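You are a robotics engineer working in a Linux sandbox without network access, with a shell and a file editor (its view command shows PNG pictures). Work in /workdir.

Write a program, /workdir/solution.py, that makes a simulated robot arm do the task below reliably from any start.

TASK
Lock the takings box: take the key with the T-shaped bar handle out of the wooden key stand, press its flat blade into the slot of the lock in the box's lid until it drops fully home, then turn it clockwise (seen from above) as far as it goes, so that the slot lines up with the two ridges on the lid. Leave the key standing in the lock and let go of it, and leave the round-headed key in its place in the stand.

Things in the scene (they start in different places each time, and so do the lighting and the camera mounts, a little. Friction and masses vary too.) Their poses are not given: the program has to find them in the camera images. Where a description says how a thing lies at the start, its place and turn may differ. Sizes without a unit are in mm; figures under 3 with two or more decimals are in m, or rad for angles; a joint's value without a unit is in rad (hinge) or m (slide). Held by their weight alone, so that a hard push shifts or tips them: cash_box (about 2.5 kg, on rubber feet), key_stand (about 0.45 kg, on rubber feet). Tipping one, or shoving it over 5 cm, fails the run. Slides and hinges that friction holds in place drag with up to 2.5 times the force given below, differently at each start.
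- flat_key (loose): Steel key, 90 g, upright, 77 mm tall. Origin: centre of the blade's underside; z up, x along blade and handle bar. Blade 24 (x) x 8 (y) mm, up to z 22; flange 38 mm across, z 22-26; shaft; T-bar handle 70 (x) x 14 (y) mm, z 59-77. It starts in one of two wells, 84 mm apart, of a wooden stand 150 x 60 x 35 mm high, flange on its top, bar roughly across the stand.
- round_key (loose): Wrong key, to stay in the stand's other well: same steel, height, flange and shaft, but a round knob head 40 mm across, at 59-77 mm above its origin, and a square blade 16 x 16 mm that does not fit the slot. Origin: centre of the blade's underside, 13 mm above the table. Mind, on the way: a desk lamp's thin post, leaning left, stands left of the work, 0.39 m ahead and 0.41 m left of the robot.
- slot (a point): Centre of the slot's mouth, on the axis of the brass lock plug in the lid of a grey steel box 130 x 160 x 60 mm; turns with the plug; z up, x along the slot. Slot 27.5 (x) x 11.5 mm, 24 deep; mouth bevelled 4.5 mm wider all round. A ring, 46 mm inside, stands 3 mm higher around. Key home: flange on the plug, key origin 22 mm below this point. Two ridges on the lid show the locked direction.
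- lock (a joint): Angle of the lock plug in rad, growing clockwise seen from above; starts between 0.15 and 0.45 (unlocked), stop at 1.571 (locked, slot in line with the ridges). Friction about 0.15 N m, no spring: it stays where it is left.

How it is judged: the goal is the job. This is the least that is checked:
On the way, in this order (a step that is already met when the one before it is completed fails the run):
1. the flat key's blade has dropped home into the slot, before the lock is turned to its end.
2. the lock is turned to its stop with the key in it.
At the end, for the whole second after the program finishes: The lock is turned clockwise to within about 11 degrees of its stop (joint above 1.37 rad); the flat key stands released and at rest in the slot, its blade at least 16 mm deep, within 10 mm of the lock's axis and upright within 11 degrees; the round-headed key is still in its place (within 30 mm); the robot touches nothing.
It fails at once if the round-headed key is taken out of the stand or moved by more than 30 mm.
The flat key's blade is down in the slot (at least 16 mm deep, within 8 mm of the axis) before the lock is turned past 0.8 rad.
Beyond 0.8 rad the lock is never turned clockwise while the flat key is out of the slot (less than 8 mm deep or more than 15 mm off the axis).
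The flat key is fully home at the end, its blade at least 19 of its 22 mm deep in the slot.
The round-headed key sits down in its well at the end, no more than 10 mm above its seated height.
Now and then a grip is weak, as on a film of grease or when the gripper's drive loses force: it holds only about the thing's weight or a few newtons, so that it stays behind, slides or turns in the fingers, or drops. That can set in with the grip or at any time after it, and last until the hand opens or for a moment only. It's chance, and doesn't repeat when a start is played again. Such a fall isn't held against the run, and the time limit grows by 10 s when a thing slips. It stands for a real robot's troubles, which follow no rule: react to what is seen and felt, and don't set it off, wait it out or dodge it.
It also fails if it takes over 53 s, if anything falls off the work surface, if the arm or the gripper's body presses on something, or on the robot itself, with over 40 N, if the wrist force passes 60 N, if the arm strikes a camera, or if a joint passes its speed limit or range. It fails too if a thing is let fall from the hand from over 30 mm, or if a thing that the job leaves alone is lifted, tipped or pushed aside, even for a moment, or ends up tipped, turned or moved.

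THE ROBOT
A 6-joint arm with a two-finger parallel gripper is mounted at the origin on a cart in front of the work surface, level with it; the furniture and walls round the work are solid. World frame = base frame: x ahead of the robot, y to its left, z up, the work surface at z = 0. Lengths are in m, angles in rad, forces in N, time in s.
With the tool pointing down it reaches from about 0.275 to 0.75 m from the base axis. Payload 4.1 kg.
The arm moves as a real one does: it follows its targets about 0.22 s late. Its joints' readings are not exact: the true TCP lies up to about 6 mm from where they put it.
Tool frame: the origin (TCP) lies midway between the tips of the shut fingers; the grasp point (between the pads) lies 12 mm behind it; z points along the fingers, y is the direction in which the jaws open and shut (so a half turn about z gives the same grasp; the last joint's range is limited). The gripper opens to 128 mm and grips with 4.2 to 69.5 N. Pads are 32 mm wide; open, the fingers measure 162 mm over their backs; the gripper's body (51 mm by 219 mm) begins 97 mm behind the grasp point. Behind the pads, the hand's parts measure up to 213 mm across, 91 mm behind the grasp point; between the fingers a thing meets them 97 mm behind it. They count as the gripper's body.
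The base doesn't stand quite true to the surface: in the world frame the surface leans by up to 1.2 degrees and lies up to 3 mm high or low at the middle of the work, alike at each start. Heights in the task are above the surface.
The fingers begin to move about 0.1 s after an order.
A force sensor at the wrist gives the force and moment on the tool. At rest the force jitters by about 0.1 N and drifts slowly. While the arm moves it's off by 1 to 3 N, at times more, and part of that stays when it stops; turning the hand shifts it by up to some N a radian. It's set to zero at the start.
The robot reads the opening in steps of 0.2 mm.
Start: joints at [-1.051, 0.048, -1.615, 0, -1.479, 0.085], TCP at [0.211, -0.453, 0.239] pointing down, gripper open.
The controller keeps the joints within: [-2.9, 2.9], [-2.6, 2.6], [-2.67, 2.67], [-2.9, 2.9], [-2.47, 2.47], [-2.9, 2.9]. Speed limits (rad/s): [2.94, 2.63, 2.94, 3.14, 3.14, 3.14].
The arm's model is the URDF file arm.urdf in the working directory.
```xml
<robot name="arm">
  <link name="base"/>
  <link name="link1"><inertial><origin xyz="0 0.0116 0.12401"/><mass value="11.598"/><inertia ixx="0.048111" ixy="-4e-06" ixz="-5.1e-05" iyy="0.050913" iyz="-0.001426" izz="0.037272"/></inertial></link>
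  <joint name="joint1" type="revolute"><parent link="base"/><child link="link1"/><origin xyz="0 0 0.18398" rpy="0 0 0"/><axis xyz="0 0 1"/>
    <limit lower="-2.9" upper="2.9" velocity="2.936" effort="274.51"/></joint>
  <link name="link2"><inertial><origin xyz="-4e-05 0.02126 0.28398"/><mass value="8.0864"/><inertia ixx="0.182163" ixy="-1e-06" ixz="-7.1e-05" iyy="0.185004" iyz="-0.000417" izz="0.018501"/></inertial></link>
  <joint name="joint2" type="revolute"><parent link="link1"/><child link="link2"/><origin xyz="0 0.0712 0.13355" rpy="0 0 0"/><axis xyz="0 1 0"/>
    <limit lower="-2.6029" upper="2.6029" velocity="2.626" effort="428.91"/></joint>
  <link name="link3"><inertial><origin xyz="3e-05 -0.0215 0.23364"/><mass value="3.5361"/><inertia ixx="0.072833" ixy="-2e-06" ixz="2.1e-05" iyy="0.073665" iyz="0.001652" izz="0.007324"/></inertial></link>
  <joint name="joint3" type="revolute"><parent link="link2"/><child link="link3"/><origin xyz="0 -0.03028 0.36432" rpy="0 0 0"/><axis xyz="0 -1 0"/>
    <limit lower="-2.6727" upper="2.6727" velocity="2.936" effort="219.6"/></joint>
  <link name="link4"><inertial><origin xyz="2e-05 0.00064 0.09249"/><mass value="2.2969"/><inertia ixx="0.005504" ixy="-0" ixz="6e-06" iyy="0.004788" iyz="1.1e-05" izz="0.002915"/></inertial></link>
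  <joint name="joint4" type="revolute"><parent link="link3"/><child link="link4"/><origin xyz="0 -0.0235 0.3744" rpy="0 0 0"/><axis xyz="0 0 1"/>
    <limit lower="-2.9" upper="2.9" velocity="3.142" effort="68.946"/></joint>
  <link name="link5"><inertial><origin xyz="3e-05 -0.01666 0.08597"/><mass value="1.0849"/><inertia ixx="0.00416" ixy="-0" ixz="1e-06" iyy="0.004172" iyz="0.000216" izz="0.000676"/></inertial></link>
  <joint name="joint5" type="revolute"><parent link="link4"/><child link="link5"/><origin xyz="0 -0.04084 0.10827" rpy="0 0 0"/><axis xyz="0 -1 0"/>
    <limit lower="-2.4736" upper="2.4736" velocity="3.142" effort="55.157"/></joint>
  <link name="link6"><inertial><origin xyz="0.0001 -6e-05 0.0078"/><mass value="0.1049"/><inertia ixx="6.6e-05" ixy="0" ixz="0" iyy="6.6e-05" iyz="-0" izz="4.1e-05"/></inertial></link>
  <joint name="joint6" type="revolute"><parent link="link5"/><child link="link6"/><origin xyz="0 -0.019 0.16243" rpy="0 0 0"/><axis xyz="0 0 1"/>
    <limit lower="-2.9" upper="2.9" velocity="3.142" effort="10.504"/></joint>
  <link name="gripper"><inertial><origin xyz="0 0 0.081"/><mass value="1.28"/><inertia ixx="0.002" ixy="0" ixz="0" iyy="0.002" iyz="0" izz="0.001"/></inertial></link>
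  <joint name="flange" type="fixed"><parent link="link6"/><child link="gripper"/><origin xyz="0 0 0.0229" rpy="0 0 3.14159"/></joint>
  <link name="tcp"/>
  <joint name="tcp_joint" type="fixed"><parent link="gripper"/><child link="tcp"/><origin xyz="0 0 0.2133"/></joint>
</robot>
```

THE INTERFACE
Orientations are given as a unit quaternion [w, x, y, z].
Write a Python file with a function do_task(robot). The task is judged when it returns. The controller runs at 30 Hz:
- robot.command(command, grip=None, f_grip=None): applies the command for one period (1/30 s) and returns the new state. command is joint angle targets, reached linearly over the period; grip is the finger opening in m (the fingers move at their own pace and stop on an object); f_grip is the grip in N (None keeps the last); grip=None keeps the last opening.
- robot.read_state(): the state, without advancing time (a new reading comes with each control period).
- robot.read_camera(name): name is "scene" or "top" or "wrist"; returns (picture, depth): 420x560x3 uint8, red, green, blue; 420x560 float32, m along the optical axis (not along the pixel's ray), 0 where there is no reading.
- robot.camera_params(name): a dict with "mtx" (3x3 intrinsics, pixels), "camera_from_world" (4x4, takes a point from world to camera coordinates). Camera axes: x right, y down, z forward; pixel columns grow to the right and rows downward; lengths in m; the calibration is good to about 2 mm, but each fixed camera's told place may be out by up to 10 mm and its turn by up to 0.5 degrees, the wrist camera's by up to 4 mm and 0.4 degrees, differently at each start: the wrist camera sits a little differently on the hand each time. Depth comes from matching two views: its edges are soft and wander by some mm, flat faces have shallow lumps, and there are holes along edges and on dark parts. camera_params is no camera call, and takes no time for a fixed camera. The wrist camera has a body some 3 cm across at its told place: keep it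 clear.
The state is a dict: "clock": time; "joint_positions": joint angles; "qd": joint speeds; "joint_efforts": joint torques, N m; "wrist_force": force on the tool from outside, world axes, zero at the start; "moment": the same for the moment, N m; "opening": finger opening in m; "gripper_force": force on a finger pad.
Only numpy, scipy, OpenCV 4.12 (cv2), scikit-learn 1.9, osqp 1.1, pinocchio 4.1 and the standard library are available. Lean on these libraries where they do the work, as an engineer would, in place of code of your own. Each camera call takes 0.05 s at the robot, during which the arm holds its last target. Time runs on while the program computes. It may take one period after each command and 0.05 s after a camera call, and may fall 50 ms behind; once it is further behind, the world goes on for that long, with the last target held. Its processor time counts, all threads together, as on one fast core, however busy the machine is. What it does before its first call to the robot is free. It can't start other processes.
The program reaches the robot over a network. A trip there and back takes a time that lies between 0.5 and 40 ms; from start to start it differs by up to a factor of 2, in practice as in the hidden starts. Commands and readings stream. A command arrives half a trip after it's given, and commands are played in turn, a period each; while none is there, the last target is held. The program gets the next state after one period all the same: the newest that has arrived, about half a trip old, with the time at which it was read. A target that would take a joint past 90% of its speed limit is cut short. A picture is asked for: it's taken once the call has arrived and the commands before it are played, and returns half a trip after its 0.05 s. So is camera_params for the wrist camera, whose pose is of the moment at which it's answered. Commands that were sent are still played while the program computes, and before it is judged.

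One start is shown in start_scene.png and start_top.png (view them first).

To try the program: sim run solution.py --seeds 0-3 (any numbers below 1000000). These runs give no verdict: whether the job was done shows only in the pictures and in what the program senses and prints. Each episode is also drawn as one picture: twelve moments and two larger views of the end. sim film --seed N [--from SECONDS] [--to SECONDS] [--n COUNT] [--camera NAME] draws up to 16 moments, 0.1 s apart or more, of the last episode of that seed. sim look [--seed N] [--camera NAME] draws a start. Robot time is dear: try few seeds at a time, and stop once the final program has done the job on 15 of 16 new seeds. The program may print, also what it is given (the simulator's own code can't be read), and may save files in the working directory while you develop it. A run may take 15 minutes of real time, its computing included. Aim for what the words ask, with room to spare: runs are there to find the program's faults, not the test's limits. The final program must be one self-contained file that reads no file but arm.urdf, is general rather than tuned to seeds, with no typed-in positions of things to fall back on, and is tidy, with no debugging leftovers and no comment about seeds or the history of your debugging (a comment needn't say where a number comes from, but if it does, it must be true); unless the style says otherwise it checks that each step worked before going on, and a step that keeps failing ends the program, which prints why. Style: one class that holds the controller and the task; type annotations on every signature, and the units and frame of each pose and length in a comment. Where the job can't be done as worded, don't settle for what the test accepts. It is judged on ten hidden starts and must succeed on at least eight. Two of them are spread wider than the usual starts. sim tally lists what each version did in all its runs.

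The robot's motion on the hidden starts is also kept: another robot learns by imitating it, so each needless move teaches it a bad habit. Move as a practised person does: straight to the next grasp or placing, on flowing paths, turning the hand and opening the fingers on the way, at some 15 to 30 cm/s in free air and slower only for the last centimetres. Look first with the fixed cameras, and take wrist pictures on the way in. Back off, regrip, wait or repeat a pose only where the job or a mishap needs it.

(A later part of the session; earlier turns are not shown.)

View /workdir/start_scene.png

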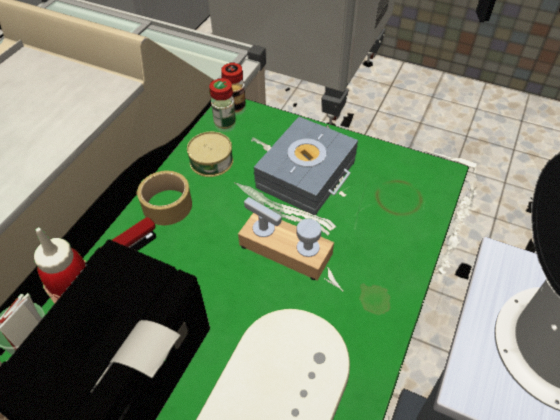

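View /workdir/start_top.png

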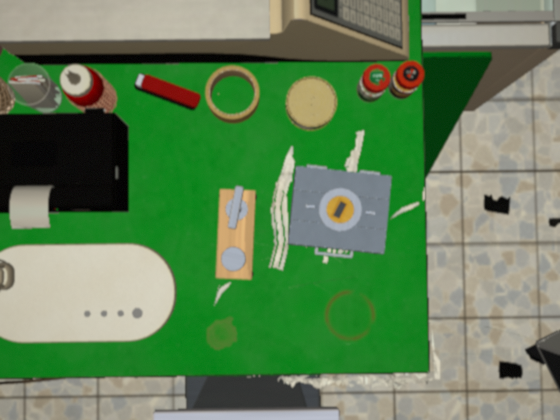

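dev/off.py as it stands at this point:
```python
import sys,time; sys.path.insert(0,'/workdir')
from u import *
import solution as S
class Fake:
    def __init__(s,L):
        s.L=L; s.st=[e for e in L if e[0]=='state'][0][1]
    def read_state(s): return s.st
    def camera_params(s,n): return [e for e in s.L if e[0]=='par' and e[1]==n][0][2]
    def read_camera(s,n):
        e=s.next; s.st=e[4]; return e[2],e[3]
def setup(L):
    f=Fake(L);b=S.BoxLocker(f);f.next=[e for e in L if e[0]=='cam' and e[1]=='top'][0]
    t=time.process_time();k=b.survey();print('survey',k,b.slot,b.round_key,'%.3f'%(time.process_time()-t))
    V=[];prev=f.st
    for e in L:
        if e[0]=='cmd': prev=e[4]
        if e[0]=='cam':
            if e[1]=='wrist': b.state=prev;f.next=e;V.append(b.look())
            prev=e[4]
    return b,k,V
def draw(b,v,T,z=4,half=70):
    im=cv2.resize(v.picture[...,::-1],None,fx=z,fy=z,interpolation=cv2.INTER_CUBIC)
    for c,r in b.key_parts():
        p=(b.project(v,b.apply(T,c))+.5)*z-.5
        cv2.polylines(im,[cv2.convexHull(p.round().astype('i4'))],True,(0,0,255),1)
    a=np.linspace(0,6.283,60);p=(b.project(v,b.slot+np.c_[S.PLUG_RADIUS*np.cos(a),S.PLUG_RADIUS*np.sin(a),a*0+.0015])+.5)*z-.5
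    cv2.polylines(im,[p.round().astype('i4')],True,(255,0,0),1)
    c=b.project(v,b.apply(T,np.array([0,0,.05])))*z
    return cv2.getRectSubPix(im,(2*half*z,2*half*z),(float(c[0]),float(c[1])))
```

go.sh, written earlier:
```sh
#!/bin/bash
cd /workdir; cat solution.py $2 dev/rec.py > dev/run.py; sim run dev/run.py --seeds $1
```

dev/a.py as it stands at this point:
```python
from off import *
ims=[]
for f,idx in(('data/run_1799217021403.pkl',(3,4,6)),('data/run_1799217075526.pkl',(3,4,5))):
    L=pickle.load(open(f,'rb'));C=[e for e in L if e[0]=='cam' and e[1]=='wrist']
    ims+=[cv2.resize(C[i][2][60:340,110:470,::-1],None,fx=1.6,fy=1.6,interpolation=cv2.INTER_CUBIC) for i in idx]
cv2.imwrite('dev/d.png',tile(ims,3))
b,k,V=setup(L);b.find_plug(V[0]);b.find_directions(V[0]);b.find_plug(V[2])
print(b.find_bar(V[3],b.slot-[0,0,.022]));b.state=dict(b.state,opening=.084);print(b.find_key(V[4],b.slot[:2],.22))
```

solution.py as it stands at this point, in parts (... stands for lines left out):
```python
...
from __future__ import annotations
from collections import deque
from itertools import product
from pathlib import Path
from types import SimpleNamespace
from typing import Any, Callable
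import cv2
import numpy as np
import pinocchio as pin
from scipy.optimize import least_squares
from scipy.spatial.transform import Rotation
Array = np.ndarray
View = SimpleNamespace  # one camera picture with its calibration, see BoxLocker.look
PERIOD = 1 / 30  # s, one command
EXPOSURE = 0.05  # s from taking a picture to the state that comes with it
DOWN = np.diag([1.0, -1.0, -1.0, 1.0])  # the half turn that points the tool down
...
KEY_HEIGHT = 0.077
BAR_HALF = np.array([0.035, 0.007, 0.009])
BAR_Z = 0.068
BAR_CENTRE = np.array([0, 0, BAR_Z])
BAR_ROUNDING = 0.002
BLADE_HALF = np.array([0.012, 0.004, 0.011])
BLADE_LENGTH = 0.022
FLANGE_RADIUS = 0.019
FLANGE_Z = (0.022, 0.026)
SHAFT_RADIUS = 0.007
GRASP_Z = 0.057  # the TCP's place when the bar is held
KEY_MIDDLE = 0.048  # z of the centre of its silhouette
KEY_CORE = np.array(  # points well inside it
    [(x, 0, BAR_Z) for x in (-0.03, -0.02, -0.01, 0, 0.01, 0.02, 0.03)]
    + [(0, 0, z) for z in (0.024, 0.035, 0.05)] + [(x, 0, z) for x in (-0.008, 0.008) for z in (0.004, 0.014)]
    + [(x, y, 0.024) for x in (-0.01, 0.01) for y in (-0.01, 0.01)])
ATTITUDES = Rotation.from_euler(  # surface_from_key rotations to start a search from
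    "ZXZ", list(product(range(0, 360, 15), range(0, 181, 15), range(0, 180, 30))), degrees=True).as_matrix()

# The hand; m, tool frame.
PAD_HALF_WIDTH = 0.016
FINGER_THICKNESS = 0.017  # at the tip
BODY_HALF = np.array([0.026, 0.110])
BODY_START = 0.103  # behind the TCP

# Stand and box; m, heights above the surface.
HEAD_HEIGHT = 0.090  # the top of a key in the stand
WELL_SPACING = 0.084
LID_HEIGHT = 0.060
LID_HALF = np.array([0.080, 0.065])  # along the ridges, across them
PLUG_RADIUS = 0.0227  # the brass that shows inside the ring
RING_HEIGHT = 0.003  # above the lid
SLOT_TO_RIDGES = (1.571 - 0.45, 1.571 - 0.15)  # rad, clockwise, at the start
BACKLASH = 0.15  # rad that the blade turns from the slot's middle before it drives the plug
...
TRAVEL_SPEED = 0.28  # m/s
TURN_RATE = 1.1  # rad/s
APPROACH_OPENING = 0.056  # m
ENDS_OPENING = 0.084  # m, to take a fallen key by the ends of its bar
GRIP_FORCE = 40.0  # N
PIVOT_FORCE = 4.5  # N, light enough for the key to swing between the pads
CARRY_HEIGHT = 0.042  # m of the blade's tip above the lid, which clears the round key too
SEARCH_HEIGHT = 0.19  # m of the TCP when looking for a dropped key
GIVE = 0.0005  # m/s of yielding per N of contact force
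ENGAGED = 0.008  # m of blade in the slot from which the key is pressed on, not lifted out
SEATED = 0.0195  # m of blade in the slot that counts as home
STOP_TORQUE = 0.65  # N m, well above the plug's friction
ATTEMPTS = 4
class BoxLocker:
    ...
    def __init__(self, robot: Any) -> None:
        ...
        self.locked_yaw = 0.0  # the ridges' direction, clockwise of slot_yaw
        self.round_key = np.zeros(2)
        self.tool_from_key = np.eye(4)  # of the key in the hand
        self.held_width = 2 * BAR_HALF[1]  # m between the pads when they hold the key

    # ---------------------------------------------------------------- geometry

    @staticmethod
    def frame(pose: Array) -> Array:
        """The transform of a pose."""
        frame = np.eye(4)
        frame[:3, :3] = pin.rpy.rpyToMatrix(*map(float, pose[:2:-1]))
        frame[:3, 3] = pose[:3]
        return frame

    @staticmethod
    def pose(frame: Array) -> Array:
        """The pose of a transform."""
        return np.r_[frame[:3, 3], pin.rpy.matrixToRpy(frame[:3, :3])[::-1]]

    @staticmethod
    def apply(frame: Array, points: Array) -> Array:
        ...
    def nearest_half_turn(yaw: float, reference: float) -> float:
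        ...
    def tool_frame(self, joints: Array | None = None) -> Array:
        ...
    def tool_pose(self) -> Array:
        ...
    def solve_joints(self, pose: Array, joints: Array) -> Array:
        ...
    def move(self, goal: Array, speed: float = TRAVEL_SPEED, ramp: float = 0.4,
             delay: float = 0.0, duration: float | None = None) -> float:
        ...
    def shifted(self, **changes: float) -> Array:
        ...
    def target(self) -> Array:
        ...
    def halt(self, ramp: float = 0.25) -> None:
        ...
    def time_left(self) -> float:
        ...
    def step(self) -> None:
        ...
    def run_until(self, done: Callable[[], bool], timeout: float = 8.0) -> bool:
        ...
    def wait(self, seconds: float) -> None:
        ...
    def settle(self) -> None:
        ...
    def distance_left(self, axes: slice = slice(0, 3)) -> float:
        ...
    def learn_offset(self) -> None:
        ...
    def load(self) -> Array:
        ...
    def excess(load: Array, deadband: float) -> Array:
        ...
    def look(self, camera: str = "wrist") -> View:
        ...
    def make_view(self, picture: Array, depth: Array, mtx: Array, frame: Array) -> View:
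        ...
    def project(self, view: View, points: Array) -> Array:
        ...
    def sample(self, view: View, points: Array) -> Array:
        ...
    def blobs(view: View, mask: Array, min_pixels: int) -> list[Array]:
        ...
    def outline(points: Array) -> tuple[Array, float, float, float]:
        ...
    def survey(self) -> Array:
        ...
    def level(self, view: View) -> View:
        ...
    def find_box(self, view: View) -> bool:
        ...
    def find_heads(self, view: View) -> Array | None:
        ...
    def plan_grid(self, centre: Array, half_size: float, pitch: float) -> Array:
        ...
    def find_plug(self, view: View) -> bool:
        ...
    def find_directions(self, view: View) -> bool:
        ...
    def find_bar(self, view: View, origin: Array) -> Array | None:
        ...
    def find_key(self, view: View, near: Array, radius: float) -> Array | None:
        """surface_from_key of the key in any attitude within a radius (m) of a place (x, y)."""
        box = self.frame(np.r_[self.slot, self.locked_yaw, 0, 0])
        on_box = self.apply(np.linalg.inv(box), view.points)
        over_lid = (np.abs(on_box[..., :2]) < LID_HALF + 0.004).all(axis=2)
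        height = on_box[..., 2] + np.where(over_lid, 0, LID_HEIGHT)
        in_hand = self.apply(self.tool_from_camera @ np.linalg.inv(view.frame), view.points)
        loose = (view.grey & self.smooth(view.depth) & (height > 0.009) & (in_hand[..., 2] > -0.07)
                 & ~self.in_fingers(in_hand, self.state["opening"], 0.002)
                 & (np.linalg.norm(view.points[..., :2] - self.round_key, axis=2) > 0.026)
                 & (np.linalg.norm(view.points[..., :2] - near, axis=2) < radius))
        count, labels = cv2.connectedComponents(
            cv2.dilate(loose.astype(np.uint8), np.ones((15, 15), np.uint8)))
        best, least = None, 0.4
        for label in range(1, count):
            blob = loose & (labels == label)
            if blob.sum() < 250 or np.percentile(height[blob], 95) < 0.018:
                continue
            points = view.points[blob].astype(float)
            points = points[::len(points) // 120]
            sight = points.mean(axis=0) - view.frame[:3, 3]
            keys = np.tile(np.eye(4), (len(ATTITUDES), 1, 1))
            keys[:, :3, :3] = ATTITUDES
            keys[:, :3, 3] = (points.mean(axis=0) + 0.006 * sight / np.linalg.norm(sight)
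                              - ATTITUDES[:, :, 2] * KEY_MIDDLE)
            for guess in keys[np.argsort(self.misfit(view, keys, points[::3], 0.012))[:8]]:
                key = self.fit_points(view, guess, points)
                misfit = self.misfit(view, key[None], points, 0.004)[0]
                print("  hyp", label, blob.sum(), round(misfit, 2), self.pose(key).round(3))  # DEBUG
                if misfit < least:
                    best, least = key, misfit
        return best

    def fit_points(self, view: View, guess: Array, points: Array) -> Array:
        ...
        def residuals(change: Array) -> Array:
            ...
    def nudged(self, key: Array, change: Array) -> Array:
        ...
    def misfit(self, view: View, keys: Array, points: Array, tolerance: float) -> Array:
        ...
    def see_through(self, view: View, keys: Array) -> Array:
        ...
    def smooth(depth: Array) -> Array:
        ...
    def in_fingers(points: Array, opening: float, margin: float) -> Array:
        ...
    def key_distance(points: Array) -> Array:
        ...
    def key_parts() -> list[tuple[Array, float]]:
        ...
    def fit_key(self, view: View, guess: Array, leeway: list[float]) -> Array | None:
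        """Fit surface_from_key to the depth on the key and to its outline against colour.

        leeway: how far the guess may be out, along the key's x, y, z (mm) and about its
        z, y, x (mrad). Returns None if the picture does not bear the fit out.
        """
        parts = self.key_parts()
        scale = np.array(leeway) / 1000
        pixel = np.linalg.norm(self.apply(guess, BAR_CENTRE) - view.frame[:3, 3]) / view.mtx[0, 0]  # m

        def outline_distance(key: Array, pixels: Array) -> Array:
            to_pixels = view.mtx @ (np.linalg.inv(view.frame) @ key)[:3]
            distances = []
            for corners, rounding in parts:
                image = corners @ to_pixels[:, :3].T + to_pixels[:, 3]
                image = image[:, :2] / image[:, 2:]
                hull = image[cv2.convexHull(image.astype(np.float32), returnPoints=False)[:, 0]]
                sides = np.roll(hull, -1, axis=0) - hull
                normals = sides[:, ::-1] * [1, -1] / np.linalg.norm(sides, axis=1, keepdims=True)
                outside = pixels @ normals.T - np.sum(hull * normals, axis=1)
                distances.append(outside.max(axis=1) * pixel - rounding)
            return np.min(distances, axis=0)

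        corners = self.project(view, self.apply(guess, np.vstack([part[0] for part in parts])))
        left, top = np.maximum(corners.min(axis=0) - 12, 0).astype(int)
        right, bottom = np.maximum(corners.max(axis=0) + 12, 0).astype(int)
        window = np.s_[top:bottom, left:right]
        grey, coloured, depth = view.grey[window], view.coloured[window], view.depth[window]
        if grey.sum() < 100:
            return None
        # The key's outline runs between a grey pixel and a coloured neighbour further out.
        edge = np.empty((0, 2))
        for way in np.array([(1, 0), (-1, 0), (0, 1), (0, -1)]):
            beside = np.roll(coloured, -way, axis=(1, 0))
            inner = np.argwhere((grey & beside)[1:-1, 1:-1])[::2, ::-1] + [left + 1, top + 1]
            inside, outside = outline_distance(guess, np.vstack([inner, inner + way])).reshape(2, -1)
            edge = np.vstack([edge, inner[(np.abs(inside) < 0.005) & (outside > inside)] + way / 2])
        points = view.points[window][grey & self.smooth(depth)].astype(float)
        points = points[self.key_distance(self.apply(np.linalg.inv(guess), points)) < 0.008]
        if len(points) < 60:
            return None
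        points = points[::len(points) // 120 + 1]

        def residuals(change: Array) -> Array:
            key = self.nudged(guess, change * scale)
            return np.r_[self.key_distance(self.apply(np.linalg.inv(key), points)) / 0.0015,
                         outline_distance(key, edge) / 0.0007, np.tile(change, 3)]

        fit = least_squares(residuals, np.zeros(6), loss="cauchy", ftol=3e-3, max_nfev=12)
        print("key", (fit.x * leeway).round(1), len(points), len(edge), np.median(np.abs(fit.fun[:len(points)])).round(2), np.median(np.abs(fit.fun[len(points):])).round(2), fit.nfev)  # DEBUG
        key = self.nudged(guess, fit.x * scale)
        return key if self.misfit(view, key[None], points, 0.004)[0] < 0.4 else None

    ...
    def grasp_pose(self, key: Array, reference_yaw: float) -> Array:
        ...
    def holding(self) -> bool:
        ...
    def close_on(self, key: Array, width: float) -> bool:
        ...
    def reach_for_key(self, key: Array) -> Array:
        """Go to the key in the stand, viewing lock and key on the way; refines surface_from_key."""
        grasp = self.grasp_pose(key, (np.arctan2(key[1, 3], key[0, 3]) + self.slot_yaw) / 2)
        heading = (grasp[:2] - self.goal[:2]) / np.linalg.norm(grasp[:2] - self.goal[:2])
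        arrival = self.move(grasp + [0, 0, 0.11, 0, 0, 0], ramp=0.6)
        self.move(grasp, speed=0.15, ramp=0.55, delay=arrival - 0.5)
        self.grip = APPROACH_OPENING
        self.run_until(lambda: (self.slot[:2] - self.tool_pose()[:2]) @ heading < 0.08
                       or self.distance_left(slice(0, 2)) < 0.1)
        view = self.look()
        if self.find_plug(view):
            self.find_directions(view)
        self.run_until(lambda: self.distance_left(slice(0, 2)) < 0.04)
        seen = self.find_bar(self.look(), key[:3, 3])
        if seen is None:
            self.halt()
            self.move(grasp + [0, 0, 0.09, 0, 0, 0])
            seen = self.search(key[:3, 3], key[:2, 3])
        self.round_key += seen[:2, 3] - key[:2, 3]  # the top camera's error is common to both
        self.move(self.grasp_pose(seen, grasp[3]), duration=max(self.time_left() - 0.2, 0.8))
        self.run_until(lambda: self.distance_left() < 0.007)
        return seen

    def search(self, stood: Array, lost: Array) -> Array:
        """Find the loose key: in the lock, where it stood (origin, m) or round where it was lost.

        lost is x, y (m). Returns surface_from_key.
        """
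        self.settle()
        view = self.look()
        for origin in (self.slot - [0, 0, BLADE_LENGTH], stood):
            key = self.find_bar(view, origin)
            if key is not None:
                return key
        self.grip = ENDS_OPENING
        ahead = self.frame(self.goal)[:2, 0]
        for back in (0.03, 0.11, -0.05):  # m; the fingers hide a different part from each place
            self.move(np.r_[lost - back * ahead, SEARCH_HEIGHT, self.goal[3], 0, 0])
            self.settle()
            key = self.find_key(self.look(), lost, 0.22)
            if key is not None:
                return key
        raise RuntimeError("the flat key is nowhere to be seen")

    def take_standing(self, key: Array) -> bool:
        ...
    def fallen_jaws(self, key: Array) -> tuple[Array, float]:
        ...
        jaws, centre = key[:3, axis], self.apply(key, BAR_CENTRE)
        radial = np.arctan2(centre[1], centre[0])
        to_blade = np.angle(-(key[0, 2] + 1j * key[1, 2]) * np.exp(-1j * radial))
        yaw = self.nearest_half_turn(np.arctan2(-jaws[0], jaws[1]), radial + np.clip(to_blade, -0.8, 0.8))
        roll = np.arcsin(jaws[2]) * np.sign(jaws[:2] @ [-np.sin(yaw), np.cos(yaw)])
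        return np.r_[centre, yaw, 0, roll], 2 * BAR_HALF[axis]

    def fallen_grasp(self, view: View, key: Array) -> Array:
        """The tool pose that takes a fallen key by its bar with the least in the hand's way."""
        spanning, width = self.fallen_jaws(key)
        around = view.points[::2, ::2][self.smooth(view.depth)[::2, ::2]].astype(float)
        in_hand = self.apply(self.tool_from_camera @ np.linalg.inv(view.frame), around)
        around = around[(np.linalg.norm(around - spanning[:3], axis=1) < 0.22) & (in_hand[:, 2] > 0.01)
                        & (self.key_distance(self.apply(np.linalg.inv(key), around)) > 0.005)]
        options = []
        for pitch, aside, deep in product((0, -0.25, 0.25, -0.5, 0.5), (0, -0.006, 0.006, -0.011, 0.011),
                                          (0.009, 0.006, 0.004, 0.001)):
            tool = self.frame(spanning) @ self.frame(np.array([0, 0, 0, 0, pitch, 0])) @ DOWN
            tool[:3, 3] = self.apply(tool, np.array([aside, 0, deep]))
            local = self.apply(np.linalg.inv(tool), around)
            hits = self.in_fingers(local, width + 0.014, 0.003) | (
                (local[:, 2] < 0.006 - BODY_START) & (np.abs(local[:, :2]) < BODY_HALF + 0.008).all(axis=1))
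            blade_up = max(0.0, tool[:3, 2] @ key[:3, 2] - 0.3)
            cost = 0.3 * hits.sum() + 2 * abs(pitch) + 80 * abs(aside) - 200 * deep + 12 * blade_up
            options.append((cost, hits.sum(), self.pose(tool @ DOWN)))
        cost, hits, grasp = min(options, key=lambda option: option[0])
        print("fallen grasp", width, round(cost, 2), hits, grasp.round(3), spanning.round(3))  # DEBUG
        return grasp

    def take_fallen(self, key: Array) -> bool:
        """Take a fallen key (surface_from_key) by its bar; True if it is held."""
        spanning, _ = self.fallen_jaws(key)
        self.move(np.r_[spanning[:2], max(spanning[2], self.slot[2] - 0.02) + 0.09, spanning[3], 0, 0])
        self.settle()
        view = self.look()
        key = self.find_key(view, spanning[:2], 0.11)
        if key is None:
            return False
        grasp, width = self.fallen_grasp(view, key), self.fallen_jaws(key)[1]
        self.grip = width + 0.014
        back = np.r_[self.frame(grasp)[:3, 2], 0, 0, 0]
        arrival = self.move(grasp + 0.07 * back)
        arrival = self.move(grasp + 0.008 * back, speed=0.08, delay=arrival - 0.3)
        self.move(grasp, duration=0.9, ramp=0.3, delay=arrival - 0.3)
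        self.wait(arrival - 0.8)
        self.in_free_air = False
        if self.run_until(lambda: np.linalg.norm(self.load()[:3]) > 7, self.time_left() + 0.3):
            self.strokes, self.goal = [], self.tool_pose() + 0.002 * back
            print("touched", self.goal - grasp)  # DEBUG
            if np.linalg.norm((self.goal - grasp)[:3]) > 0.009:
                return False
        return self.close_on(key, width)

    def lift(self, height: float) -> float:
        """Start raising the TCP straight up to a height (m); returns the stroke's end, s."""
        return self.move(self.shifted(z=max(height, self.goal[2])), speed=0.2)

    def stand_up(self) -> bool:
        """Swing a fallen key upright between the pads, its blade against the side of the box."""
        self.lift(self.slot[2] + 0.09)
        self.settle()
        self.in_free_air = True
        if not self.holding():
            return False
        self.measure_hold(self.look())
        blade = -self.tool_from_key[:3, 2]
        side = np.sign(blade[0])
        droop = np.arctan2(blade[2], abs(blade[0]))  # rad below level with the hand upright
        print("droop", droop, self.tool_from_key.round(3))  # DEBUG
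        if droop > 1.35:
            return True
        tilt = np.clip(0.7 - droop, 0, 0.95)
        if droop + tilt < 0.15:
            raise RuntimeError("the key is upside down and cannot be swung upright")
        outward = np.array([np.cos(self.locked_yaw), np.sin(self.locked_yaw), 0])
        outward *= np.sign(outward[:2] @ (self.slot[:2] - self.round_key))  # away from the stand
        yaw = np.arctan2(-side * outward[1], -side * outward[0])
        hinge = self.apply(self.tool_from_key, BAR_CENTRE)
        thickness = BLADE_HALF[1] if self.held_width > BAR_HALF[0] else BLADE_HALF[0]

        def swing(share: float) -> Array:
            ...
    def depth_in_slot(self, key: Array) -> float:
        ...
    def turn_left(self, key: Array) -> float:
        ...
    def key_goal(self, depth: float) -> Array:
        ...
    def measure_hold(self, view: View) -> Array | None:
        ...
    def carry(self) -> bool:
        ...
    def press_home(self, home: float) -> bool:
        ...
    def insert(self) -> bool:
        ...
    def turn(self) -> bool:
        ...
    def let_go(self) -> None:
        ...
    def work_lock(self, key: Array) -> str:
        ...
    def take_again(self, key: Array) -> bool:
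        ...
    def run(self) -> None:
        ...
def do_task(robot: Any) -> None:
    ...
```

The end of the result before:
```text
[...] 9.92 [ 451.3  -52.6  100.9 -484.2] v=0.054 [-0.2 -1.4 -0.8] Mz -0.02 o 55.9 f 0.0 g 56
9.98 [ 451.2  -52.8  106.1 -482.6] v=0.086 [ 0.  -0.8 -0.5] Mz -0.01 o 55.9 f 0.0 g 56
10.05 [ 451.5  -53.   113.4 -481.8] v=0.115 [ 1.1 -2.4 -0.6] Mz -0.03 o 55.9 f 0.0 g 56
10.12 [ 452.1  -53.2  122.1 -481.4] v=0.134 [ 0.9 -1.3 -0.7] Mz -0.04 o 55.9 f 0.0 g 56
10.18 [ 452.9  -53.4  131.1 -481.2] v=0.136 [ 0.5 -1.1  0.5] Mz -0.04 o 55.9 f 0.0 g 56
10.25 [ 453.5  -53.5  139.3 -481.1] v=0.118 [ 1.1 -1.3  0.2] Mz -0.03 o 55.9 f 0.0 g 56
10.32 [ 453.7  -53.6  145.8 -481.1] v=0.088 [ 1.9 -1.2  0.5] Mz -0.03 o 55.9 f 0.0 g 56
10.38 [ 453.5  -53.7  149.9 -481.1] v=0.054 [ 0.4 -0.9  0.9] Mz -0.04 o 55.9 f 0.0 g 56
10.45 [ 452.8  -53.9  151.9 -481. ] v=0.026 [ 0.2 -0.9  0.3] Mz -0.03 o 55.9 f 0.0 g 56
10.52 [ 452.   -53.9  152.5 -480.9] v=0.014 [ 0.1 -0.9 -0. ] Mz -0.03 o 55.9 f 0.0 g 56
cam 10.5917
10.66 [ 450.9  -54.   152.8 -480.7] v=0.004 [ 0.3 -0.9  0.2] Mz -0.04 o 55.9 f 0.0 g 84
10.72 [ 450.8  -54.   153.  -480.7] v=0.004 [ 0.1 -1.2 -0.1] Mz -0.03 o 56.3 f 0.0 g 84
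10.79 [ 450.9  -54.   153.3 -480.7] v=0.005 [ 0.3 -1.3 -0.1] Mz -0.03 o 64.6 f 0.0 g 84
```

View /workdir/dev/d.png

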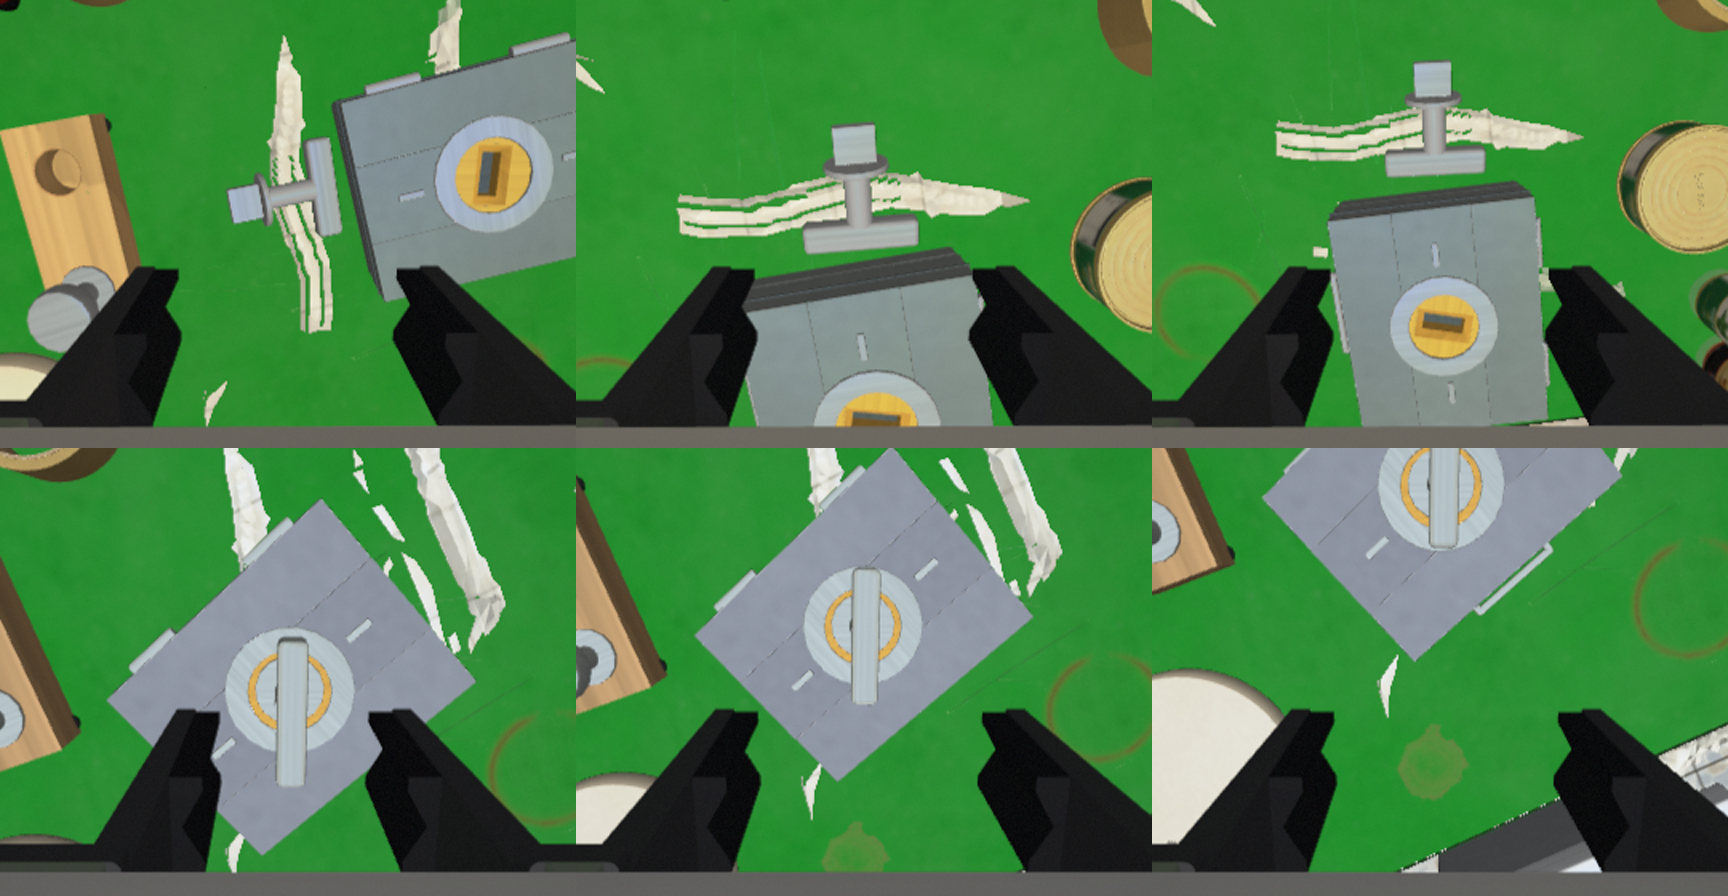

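```bash
cd /workdir; python - <<'E'
s=open('solution.py').read()
def rep(a,b):
    global s
    assert s.count(a)==1,a
    s=s.replace(a,b)
def block(start,end,new):
    global s
    a=s.index(start);b=s.index(end,a);s=s[:a]+new+s[b:]
rep('''        return key if self.misfit(view, key[None], points, 0.004)[0] < 0.4 else None
''','''        distance = np.abs(self.key_distance(self.apply(np.linalg.inv(key), points)))
        return key if np.mean(distance < 0.002) > 0.35 and self.see_through(view, key[None])[0] < 0.2 else None
''')
rep('''        view = self.look()
        if self.find_plug(view):
            self.find_directions(view)
''','''        self.find_plug(self.look())
''')
rep("best, least = None, 0.4","best, least = None, 0.35")
rep('''            if blob.sum() < 250 or np.percentile(height[blob], 95) < 0.018:''','''            area = np.sum((view.depth[blob] / view.mtx[0, 0]) ** 2)  # m^2
            if not 5e-4 < area < 4e-3 or np.percentile(height[blob], 95) < 0.018:''')
rep('''            keys = np.tile(np.eye(4), (len(ATTITUDES), 1, 1))
            keys[:, :3, :3] = ATTITUDES
            keys[:, :3, 3] = (points.mean(axis=0) + 0.006 * sight / np.linalg.norm(sight)
                              - ATTITUDES[:, :, 2] * KEY_MIDDLE)
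''','''            middle = points.mean(axis=0) + 0.006 * sight / np.linalg.norm(sight)
            keys = np.tile(np.eye(4), (2, len(ATTITUDES), 1, 1))
            keys[..., :3, :3] = ATTITUDES
            keys[..., :3, 3] = [middle - ATTITUDES[:, :, 2] * z for z in (KEY_MIDDLE, BAR_Z)]
            keys = keys.reshape(-1, 4, 4)
''')
block("    def fallen_grasp(","    def lift(",'''    def fallen_grasp(self, view: View, key: Array) -> Array:
        """The tool pose that takes a fallen key by its bar with the least in the hand's way."""
        spanning, width = self.fallen_jaws(key)
        # A height map of everything round the key; the box counts as solid.
        cell, half_size = 0.002, 0.2  # m
        grid = self.plan_grid(np.r_[spanning[:2], self.slot[2]], half_size, cell)
        heights = self.slot[2] - np.where(self.over_lid(grid, 0.0), 0, LID_HEIGHT + 0.003)

        def cells(points: Array) -> tuple[Array, Array]:
            index = np.clip(np.rint((points[:, :2] - grid[0, 0, :2]) / cell), 0, len(grid) - 1)
            return index[:, 1].astype(int), index[:, 0].astype(int)

        around = view.points[self.smooth(view.depth) & ~self.is_hand(view)]
        around = around[(np.abs(around[:, :2] - spanning[:2]) < half_size).all(axis=1)]
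        around = around[self.key_distance(self.apply(np.linalg.inv(key), around)) > 0.007]
        np.maximum.at(heights, cells(around), around[:, 2])
        close = cv2.medianBlur(cv2.dilate(heights.astype(np.float32), np.ones((2, 2))), 3)
        roomy = cv2.dilate(close, np.ones((7, 7)))

        hand = np.array(
            [(x, side * (width / 2 + 0.007 + out * (FINGER_THICKNESS + FINGER_TAPER * up)), -up)
             for x, side, out, up in product(np.linspace(-1, 1, 5) * PAD_HALF_WIDTH, (-1, 1),
                                             (0, 0.5, 1), np.arange(0, BODY_START, 0.008))]
            + [(x, y, -BODY_START) for x, y in product(*np.linspace(-BODY_HALF, BODY_HALF, 12).T)])
        options = []
        for pitch, aside, deep in product(np.linspace(-0.5, 0.5, 7), np.linspace(-0.018, 0.018, 13),
                                          (0.009, 0.006, 0.003, 0.0)):
            tool = self.frame(spanning) @ self.frame(np.array([0, 0, 0, 0, pitch, 0])) @ DOWN
            tool[:3, 3] = self.apply(tool, np.array([aside, 0, deep]))
            points = self.apply(tool, hand)
            index = cells(points)
            crowding = (np.clip((close[index] + 0.001 - points[:, 2]) / 0.003, 0, 1).sum()
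                        + 0.15 * np.clip((roomy[index] - points[:, 2]) / 0.01, 0, 1).sum())
            blade_up = max(0.0, tool[:3, 2] @ key[:3, 2] - 0.3)
            cost = crowding + 2 * abs(pitch) + (aside / 0.011) ** 2 - 300 * deep + 12 * blade_up
            options.append((cost, crowding, self.pose(tool @ DOWN), pitch, aside, deep))
        print("fallen grasp", min(options, key=lambda option: option[0]), spanning.round(3))  # DEBUG
        return min(options, key=lambda option: option[0])[2]

    def take_fallen(self, key: Array) -> bool:
        """Take a fallen key (surface_from_key) by its bar; True if it is held."""
        spanning, _ = self.fallen_jaws(key)
        self.move(np.r_[spanning[:2], max(spanning[2], self.slot[2] - 0.02) + 0.09, spanning[3], 0, 0])
        self.settle()
        view = self.look()
        key = self.find_key(view, spanning[:2], 0.11)
        if key is None:
            return False
        grasp, width = self.fallen_grasp(view, key), self.fallen_jaws(key)[1]
        self.grip = width + 0.014
        back = np.r_[self.frame(grasp)[:3, 2], 0, 0, 0]
        arrival = self.move(grasp + 0.07 * back)
        arrival = self.move(grasp + 0.008 * back, speed=0.04, ramp=0.3, delay=arrival - 0.3)
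        self.move(grasp, duration=0.8, ramp=0.3, delay=arrival - 0.3)
        self.wait(0.9)
        self.in_free_air = False
        for _ in range(3):
            if not self.run_until(lambda: np.linalg.norm(self.load()[:3]) > 7, self.time_left() + 0.25):
                return self.close_on(key, width)
            # A finger touches something: give way, then go on down that much further from it.
            away = np.r_[0.003 * self.load()[:3] / np.linalg.norm(self.load()[:3]), 0, 0, 0]
            print("touched", (self.tool_pose() - grasp).round(4), away.round(4))  # DEBUG
            self.strokes, self.goal = [], self.tool_pose() + away
            self.wait(0.4)
            grasp = grasp + away
            self.move(grasp, speed=0.025, ramp=0.2)
        return False

''')
rep('''        box = self.frame(np.r_[self.slot, self.locked_yaw, 0, 0])
        on_box = self.apply(np.linalg.inv(box), view.points)
        over_lid = (np.abs(on_box[..., :2]) < LID_HALF + 0.004).all(axis=2)
        height = on_box[..., 2] + np.where(over_lid, 0, LID_HEIGHT)
        in_hand = self.apply(self.tool_from_camera @ np.linalg.inv(view.frame), view.points)
        loose = (view.grey & self.smooth(view.depth) & (height > 0.009) & (in_hand[..., 2] > -0.07)
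                 & ~self.in_fingers(in_hand, self.state["opening"], 0.002)
''','''        height = view.points[..., 2] - self.slot[2]  # above the lid or the surface
        height += np.where(self.over_lid(view.points, 0.004), 0, LID_HEIGHT)
        loose = (view.grey & self.smooth(view.depth) & (height > 0.009) & ~self.is_hand(view)
''')
block("    @staticmethod\n    def in_fingers(","    @staticmethod\n    def key_distance",'''    def is_hand(self, view: View) -> Array:
        """Mask of the pixels of a fresh wrist view that show the hand itself."""
        local = self.apply(self.tool_from_camera @ np.linalg.inv(view.frame), view.points)
        outward, up = np.abs(local[..., 1]) - self.state["opening"] / 2, -local[..., 2]
        fingers = (outward > -0.002) & (np.abs(local[..., 0]) < PAD_HALF_WIDTH + 0.012) & (up > -0.008)
        return fingers | (up > 0.07)

    def over_lid(self, points: Array, margin: float) -> Array:
        """Mask of the points (m, surface frame) within the lid's outline grown by a margin (m)."""
        box = self.frame(np.r_[self.slot, self.locked_yaw, 0, 0])
        return (np.abs(self.apply(np.linalg.inv(box), points)[..., :2]) < LID_HALF + margin).all(axis=-1)

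''')
rep("FINGER_THICKNESS = 0.017  # at the tip\n","FINGER_THICKNESS = 0.017  # at the tip\nFINGER_TAPER = 0.25  # thickness gained per length\n")
open('solution.py','w').write(s)
E
cat > dev/a.py <<'E'
from off import *
import io,contextlib
def q(f):
    with contextlib.redirect_stdout(io.StringIO()): return f()
for f,idx in(('data/run_1799217021403.pkl',(3,4,7)),('data/run_1799217075526.pkl',(4,5)),('data/run_1799217030006.pkl',(4,)),('data/run_1799217027050.pkl',(4,)),('data/run_1799216795127.pkl',(4,)),('data/run_1799216694843.pkl',(5,)),('data/run_1799216515596.pkl',(4,))):
    L=pickle.load(open(f,'rb'));b,k,V=q(lambda:setup(L));q(lambda:b.find_plug(V[0]));b.round_key+=q(lambda:b.find_bar(V[1],k[:3,3]))[:2,3]-k[:2,3];b.state=dict(b.state,opening=.084)
    for i in idx:
        t=time.process_time();T=q(lambda:b.find_key(V[i],b.slot[:2],.22));print(f,i,None if T is None else b.pose(T),'%.2f'%(time.process_time()-t))
        if T is not None and T[2,2]<.9: t=time.process_time();b.fallen_grasp(V[i],T);print('%.2f'%(time.process_time()-t))
    print('  bar',(lambda T:None if T is None else b.pose(T))(q(lambda:b.find_bar(V[3 if '75526' in f else -1],b.slot-[0,0,.022]))))
E
python dev/a.py
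```

```text
data/run_1799217021403.pkl 3 [ 0.5049 -0.016   0.0197 -0.1484  0.0208  1.7949] 0.30
fallen grasp (np.float64(6.156741920129852), np.float64(3.145722636383295), array([ 0.4974, -0.064 ,  0.0076,  1.4189, -0.1666,  0.0211]), np.float64(-0.16666666666666669), np.float64(0.018), 0.0) [ 0.495 -0.082  0.005  1.422  0.     0.021]
0.31
data/run_1799217021403.pkl 4 [ 0.5013 -0.0201  0.0199 -0.1565  0.0287  1.7908] 0.38
fallen grasp (np.float64(24.237878801024983), np.float64(21.56019285061176), array([ 0.4933, -0.0678,  0.0051,  1.4143,  0.    ,  0.0287]), np.float64(0.0), np.float64(0.018), 0.0) [ 0.491 -0.086  0.005  1.414  0.     0.029]
0.33
data/run_1799217021403.pkl 7 [ 0.4973 -0.02    0.0196 -0.0958  0.0234  1.7868] 0.30
fallen grasp (np.float64(12.636662894651812), np.float64(9.95897694423859), array([ 0.4923, -0.0682,  0.0051,  1.475 , -0.    ,  0.0234]), np.float64(0.0), np.float64(0.018), 0.0) [ 0.491 -0.086  0.005  1.475  0.     0.023]
0.37
  bar None
data/run_1799217075526.pkl 4 [ 0.4526 -0.0506  0.0391  2.6708 -0.0041 -0.0139] 0.47
data/run_1799217075526.pkl 5 [ 0.458  -0.0512  0.039  -0.4875  0.0045  0.0531] 0.43
  bar [ 0.4544 -0.0508  0.039   2.6474  0.0013  0.0053]
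data/run_1799217030006.pkl 4 [ 0.4762 -0.0659  0.0023  2.8286 -0.224   1.0155] 0.26
fallen grasp (np.float64(-2.6999999999999997), np.float64(0.0), array([ 0.4997, -0.0128,  0.0285, -1.8838,  0.    , -0.224 ]), np.float64(0.0), np.float64(0.0), 0.009) [ 0.502 -0.013  0.037 -1.884  0.    -0.224]
0.33
  bar [ 0.4422 -0.1473  0.0342  1.2144 -0.0004  0.0022]
data/run_1799217027050.pkl 4 [ 0.4911 -0.1485  0.0721 -0.4083  0.0631  1.6353] 0.28
fallen grasp (np.float64(-0.9), np.float64(0.0), array([ 0.4637, -0.2106,  0.0647,  1.1625, -0.    ,  0.0631]), np.float64(0.0), np.float64(0.0), 0.003) [ 0.464 -0.211  0.068  1.162  0.     0.063]
0.35
  bar [ 0.4801 -0.1683  0.0354  1.3185  0.0006  0.0107]
data/run_1799216795127.pkl 4 [ 0.4969 -0.0553  0.0014  3.1084 -0.0292  1.0218] 0.26
fallen grasp (np.float64(4.209504132231404), np.float64(3.15), array([ 0.4992, -0.0076,  0.0245, -1.6199,  0.4998, -0.0333]), np.float64(0.5), np.float64(0.014999999999999996), 0.006) [ 0.5    0.003  0.037 -1.604  0.    -0.029]
0.31
  bar [ 0.5354 -0.1406  0.0341  1.409   0.005   0.0132]
data/run_1799216694843.pkl 5 [ 0.4146 -0.1851  0.0825 -0.4567  0.0093  1.8081] 0.25
fallen grasp (np.float64(4.133994131309063), np.float64(5.2645726437057565), array([ 0.3813, -0.2524,  0.0605,  1.114 , -0.    ,  0.0093]), np.float64(0.0), np.float64(-0.009), 0.006) [ 0.385 -0.244  0.067  1.114  0.     0.009]
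0.09
  bar [ 0.4128 -0.1811  0.0361  1.1579  0.002   0.019 ]
data/run_1799216515596.pkl 4 None 0.04
  bar None
```

```bash
cd /workdir; cat > dev/a.py <<'E'
from off import *
import io,contextlib
def q(f):
    with contextlib.redirect_stdout(io.StringIO()): return f()
ims=[];dil=cv2.dilate;cap=[]
def spy(a,k):
    if k.shape==(7,7): cap.append(a.copy())
    return dil(a,k)
cv2.dilate=spy
for f,i in(('data/run_1799217021403.pkl',4),('data/run_1799216795127.pkl',4),('data/run_1799216694843.pkl',5)):
    L=pickle.load(open(f,'rb'));b,k,V=q(lambda:setup(L));q(lambda:b.find_plug(V[0]));b.round_key+=q(lambda:b.find_bar(V[1],k[:3,3]))[:2,3]-k[:2,3];b.state=dict(b.state,opening=.084)
    T=q(lambda:b.find_key(V[i],b.slot[:2],.22));g=q(lambda:b.fallen_grasp(V[i],T));sp=b.fallen_jaws(T)[0];print(b.slot,sp)
    h=cap[-1][55:146,55:146];im=cv2.resize(cv2.applyColorMap(np.clip((h+.01)/.1*255,0,255).astype('u1'),cv2.COLORMAP_TURBO),None,fx=6,fy=6,interpolation=0)
    P=lambda p:(((p[:,:2]-sp[:2])/.002+45.5)*6).astype('i4')
    for c,r in b.key_parts(): cv2.polylines(im,[cv2.convexHull(P(b.apply(T,c)))],True,(255,255,255),1)
    for s in(-1,1): cv2.polylines(im,[P(b.apply(b.frame(g)@S.DOWN,np.array([[-.016,s*.042,0],[.016,s*.042,0],[.016,s*.059,0],[-.016,s*.059,0]])))],True,(0,0,0),2)
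    ims.append(im);print((h[45,15:76]*1000).round().astype(int))
cv2.imwrite('dev/d.png',tile(ims,3))
E
python dev/a.py
```

View /workdir/dev/d.png

```text
[ 0.4879 -0.1788  0.0576] [ 0.4905 -0.0855  0.0051  1.4143  0.      0.0287]
[-1 -1 -1 -1 -1 -1 -1 -1 -1 -2 -3 -5 -5 -5 -5 -5 -5 -5 -5 -5 -5 -5 -5 -5 -5 -5 -5 -5 -5 -5 -5 -5 -5 -5 -5 -5 -5 -5 -5 -5 -5 -5 -5 -5 -5 -5 -5 -5 -5 -5 -5 -3 -2 -2 -2 -2 -2 -2 -2 -1 -1]
[ 0.5384 -0.1364  0.0557] [ 0.4999  0.0027  0.0369 -1.604   0.     -0.0292]
[-7 -7 -7 -7 -7 -7 -7 -7 -7 -7 -7 -7 -7 -7 -7 -7 -7 -7 -7 -7 -7 -7 -7 -7 -7 -7 -7 -7 -7 -7 -7 -7 -7 -7 -7 -7 -7 -7 -7 -7 -7 -7 -7 -7 -7 -7 -7 -7 -7 -7 -7 -7 -7 -7 -7 -7 -7 -7 -7 -7 -7]
[ 0.414  -0.1812  0.0579] [ 0.3853 -0.2443  0.0665  1.114   0.      0.0093]
[ 1  1  1  1  1  1  1  2  2 59 59 59 59 59 59 59 59 59 58 58 58 58 58 58 58 58 58 58 58 58 58 58 58 58 58 58 58 58 58 58 58 58 58 58 58 58 58 58 58 58 58 59 59 59 59 59 59 59 59 58 58]
```

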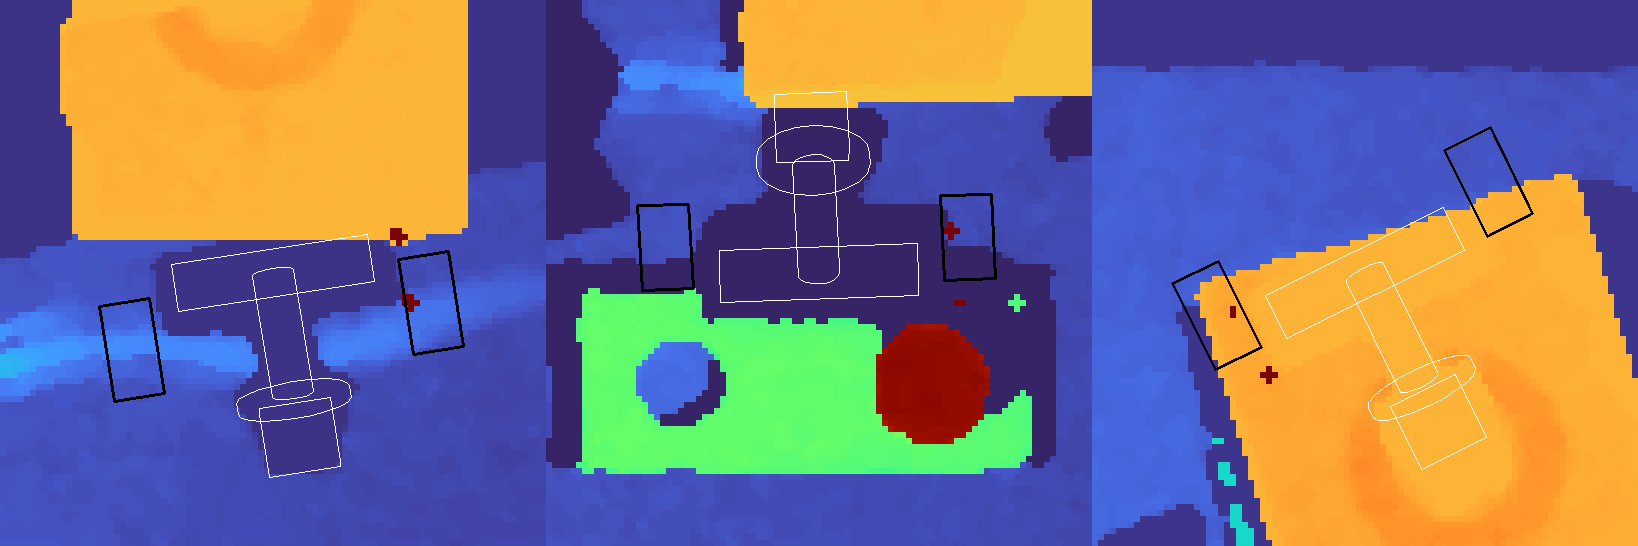

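```bash
cd /workdir; python - <<'E'
s=open('solution.py').read()
def rep(a,b):
    global s
    assert s.count(a)==1,a
    s=s.replace(a,b)
rep('''        fingers = (outward > -0.002) & (np.abs(local[..., 0]) < PAD_HALF_WIDTH + 0.012) & (up > -0.008)
        return fingers | (up > 0.07)
''','''        fingers = (outward > -0.003) & (np.abs(local[..., 0]) < 3 * PAD_HALF_WIDTH) & (up > -0.015)
        return fingers | (up > 0.05)
''')
rep('''        heights = self.slot[2] - np.where(self.over_lid(grid, 0.0), 0, LID_HEIGHT + 0.003)

''','''
''')
rep('''        np.maximum.at(heights, cells(around), around[:, 2])
''','''        low = around[:, 2] < self.slot[2] - LID_HEIGHT + 0.018  # the surface and its flaking paint
        surface = np.median(around[low & (around[:, 2] > -0.02), 2])
        heights = np.where(self.over_lid(grid, 0.0), self.slot[2], surface)
        np.maximum.at(heights, cells(around[~low]), around[~low, 2])
''')
rep("# the surface and its flaking paint","# the surface and the marks on it")
open('solution.py','w').write(s)
E
python dev/a.py >/dev/null;  dev/go.sh 12 dev/weak.py | grep -v "key \[\|plug\|dirs\|hyp\|lid \|heads";  sed -i 's/^SHARE=.*/SHARE=0.25/' dev/drop.py; dev/go.sh 10 dev/drop.py | grep -v "key \[\|plug\|dirs\|hyp\|lid \|heads"
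```

View /workdir/dev/d.png

```text
seed 12: ran (17.17 s, 0.05 s of it while the program computed)
  peaks (forces smoothed over 0.04 s; joint_speed as a share of its limit): {'wrist_N': 10.0, 'joint_speed': 0.29}
  printed:
    hold [-1.6000e-03  5.0000e-04 -5.8100e-02 -3.1414e+00 -1.0800e-02  1.1200e-02] [ 0.     -0.0007  0.0004 -0.0003 -0.0053  0.0065]
    turn False 0.976 [ 1.01 -1.58 -1.89  0.21]
    found [ 4.5350e-01 -4.9700e-02  3.8800e-02  2.6657e+00 -6.8000e-03 -6.0000e-04] [-0.0003 -0.0005 -0.022 ] 0.986 10.6583
    Not locked yet: the lock's stop was not felt.
    turn True -0.061 [-1.98 -1.98 -6.55  0.74]
    found [ 0.4535 -0.0511  0.0388  1.6984 -0.0041  0.0038] [-0.0003 -0.0019 -0.022 ] 0.018 15.8083
    The box is locked.
    data/run_1799217220936.pkl
seed 12 drawn, picture: /workdir/pics/film_17_12.png
1 run
seed 10: ran (30.22 s, 0.35 s of it while the program computed)
  peaks (forces smoothed over 0.04 s; joint_speed as a share of its limit): {'wrist_N': 9.78, 'joint_speed': 0.36}
  printed:
    DROP at 0.25
    found [ 0.5016 -0.0165  0.0195 -0.0899  0.0058  1.7967] [ 0.0137  0.1623 -0.038 ] 1.645 8.0917
    Not locked yet: the key slipped on its way home.
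    fallen grasp (np.float64(18.365838861227225), np.float64(14.399999999999999), array([ 0.49346348, -0.0687651 ,  0.00187835,  1.44960295,  0.16665526,
            0.01180797]), np.float64(0.16666666666666663), np.float64(0.018), 0.0) [ 0.491 -0.086  0.005  1.448  0.     0.012]
    droop -0.3908858592177847 [[-0.01  -0.381 -0.925  0.045]
     [ 1.    -0.004 -0.009 -0.002]
     [-0.001 -0.925  0.381 -0.026]
     [ 0.     0.     0.     1.   ]]
    hold [-0.0226  0.0039 -0.059  -1.547   0.0131 -0.0505] [-0.0042 -0.0037 -0.0079 -0.0195 -0.0508 -0.0204]
    turn True -0.038 [-1.86  5.43 -2.96  0.7 ]
    found [ 4.8550e-01 -1.8040e-01  3.5100e-02  1.4186e+00 -1.0000e-04  8.4000e-03] [ 0.0029  0.0036 -0.0219] 0.012 28.8667
    The box is locked.
    data/run_1799217280044.pkl
seed 10 drawn, picture: /workdir/pics/film_18_10.png
1 run
```

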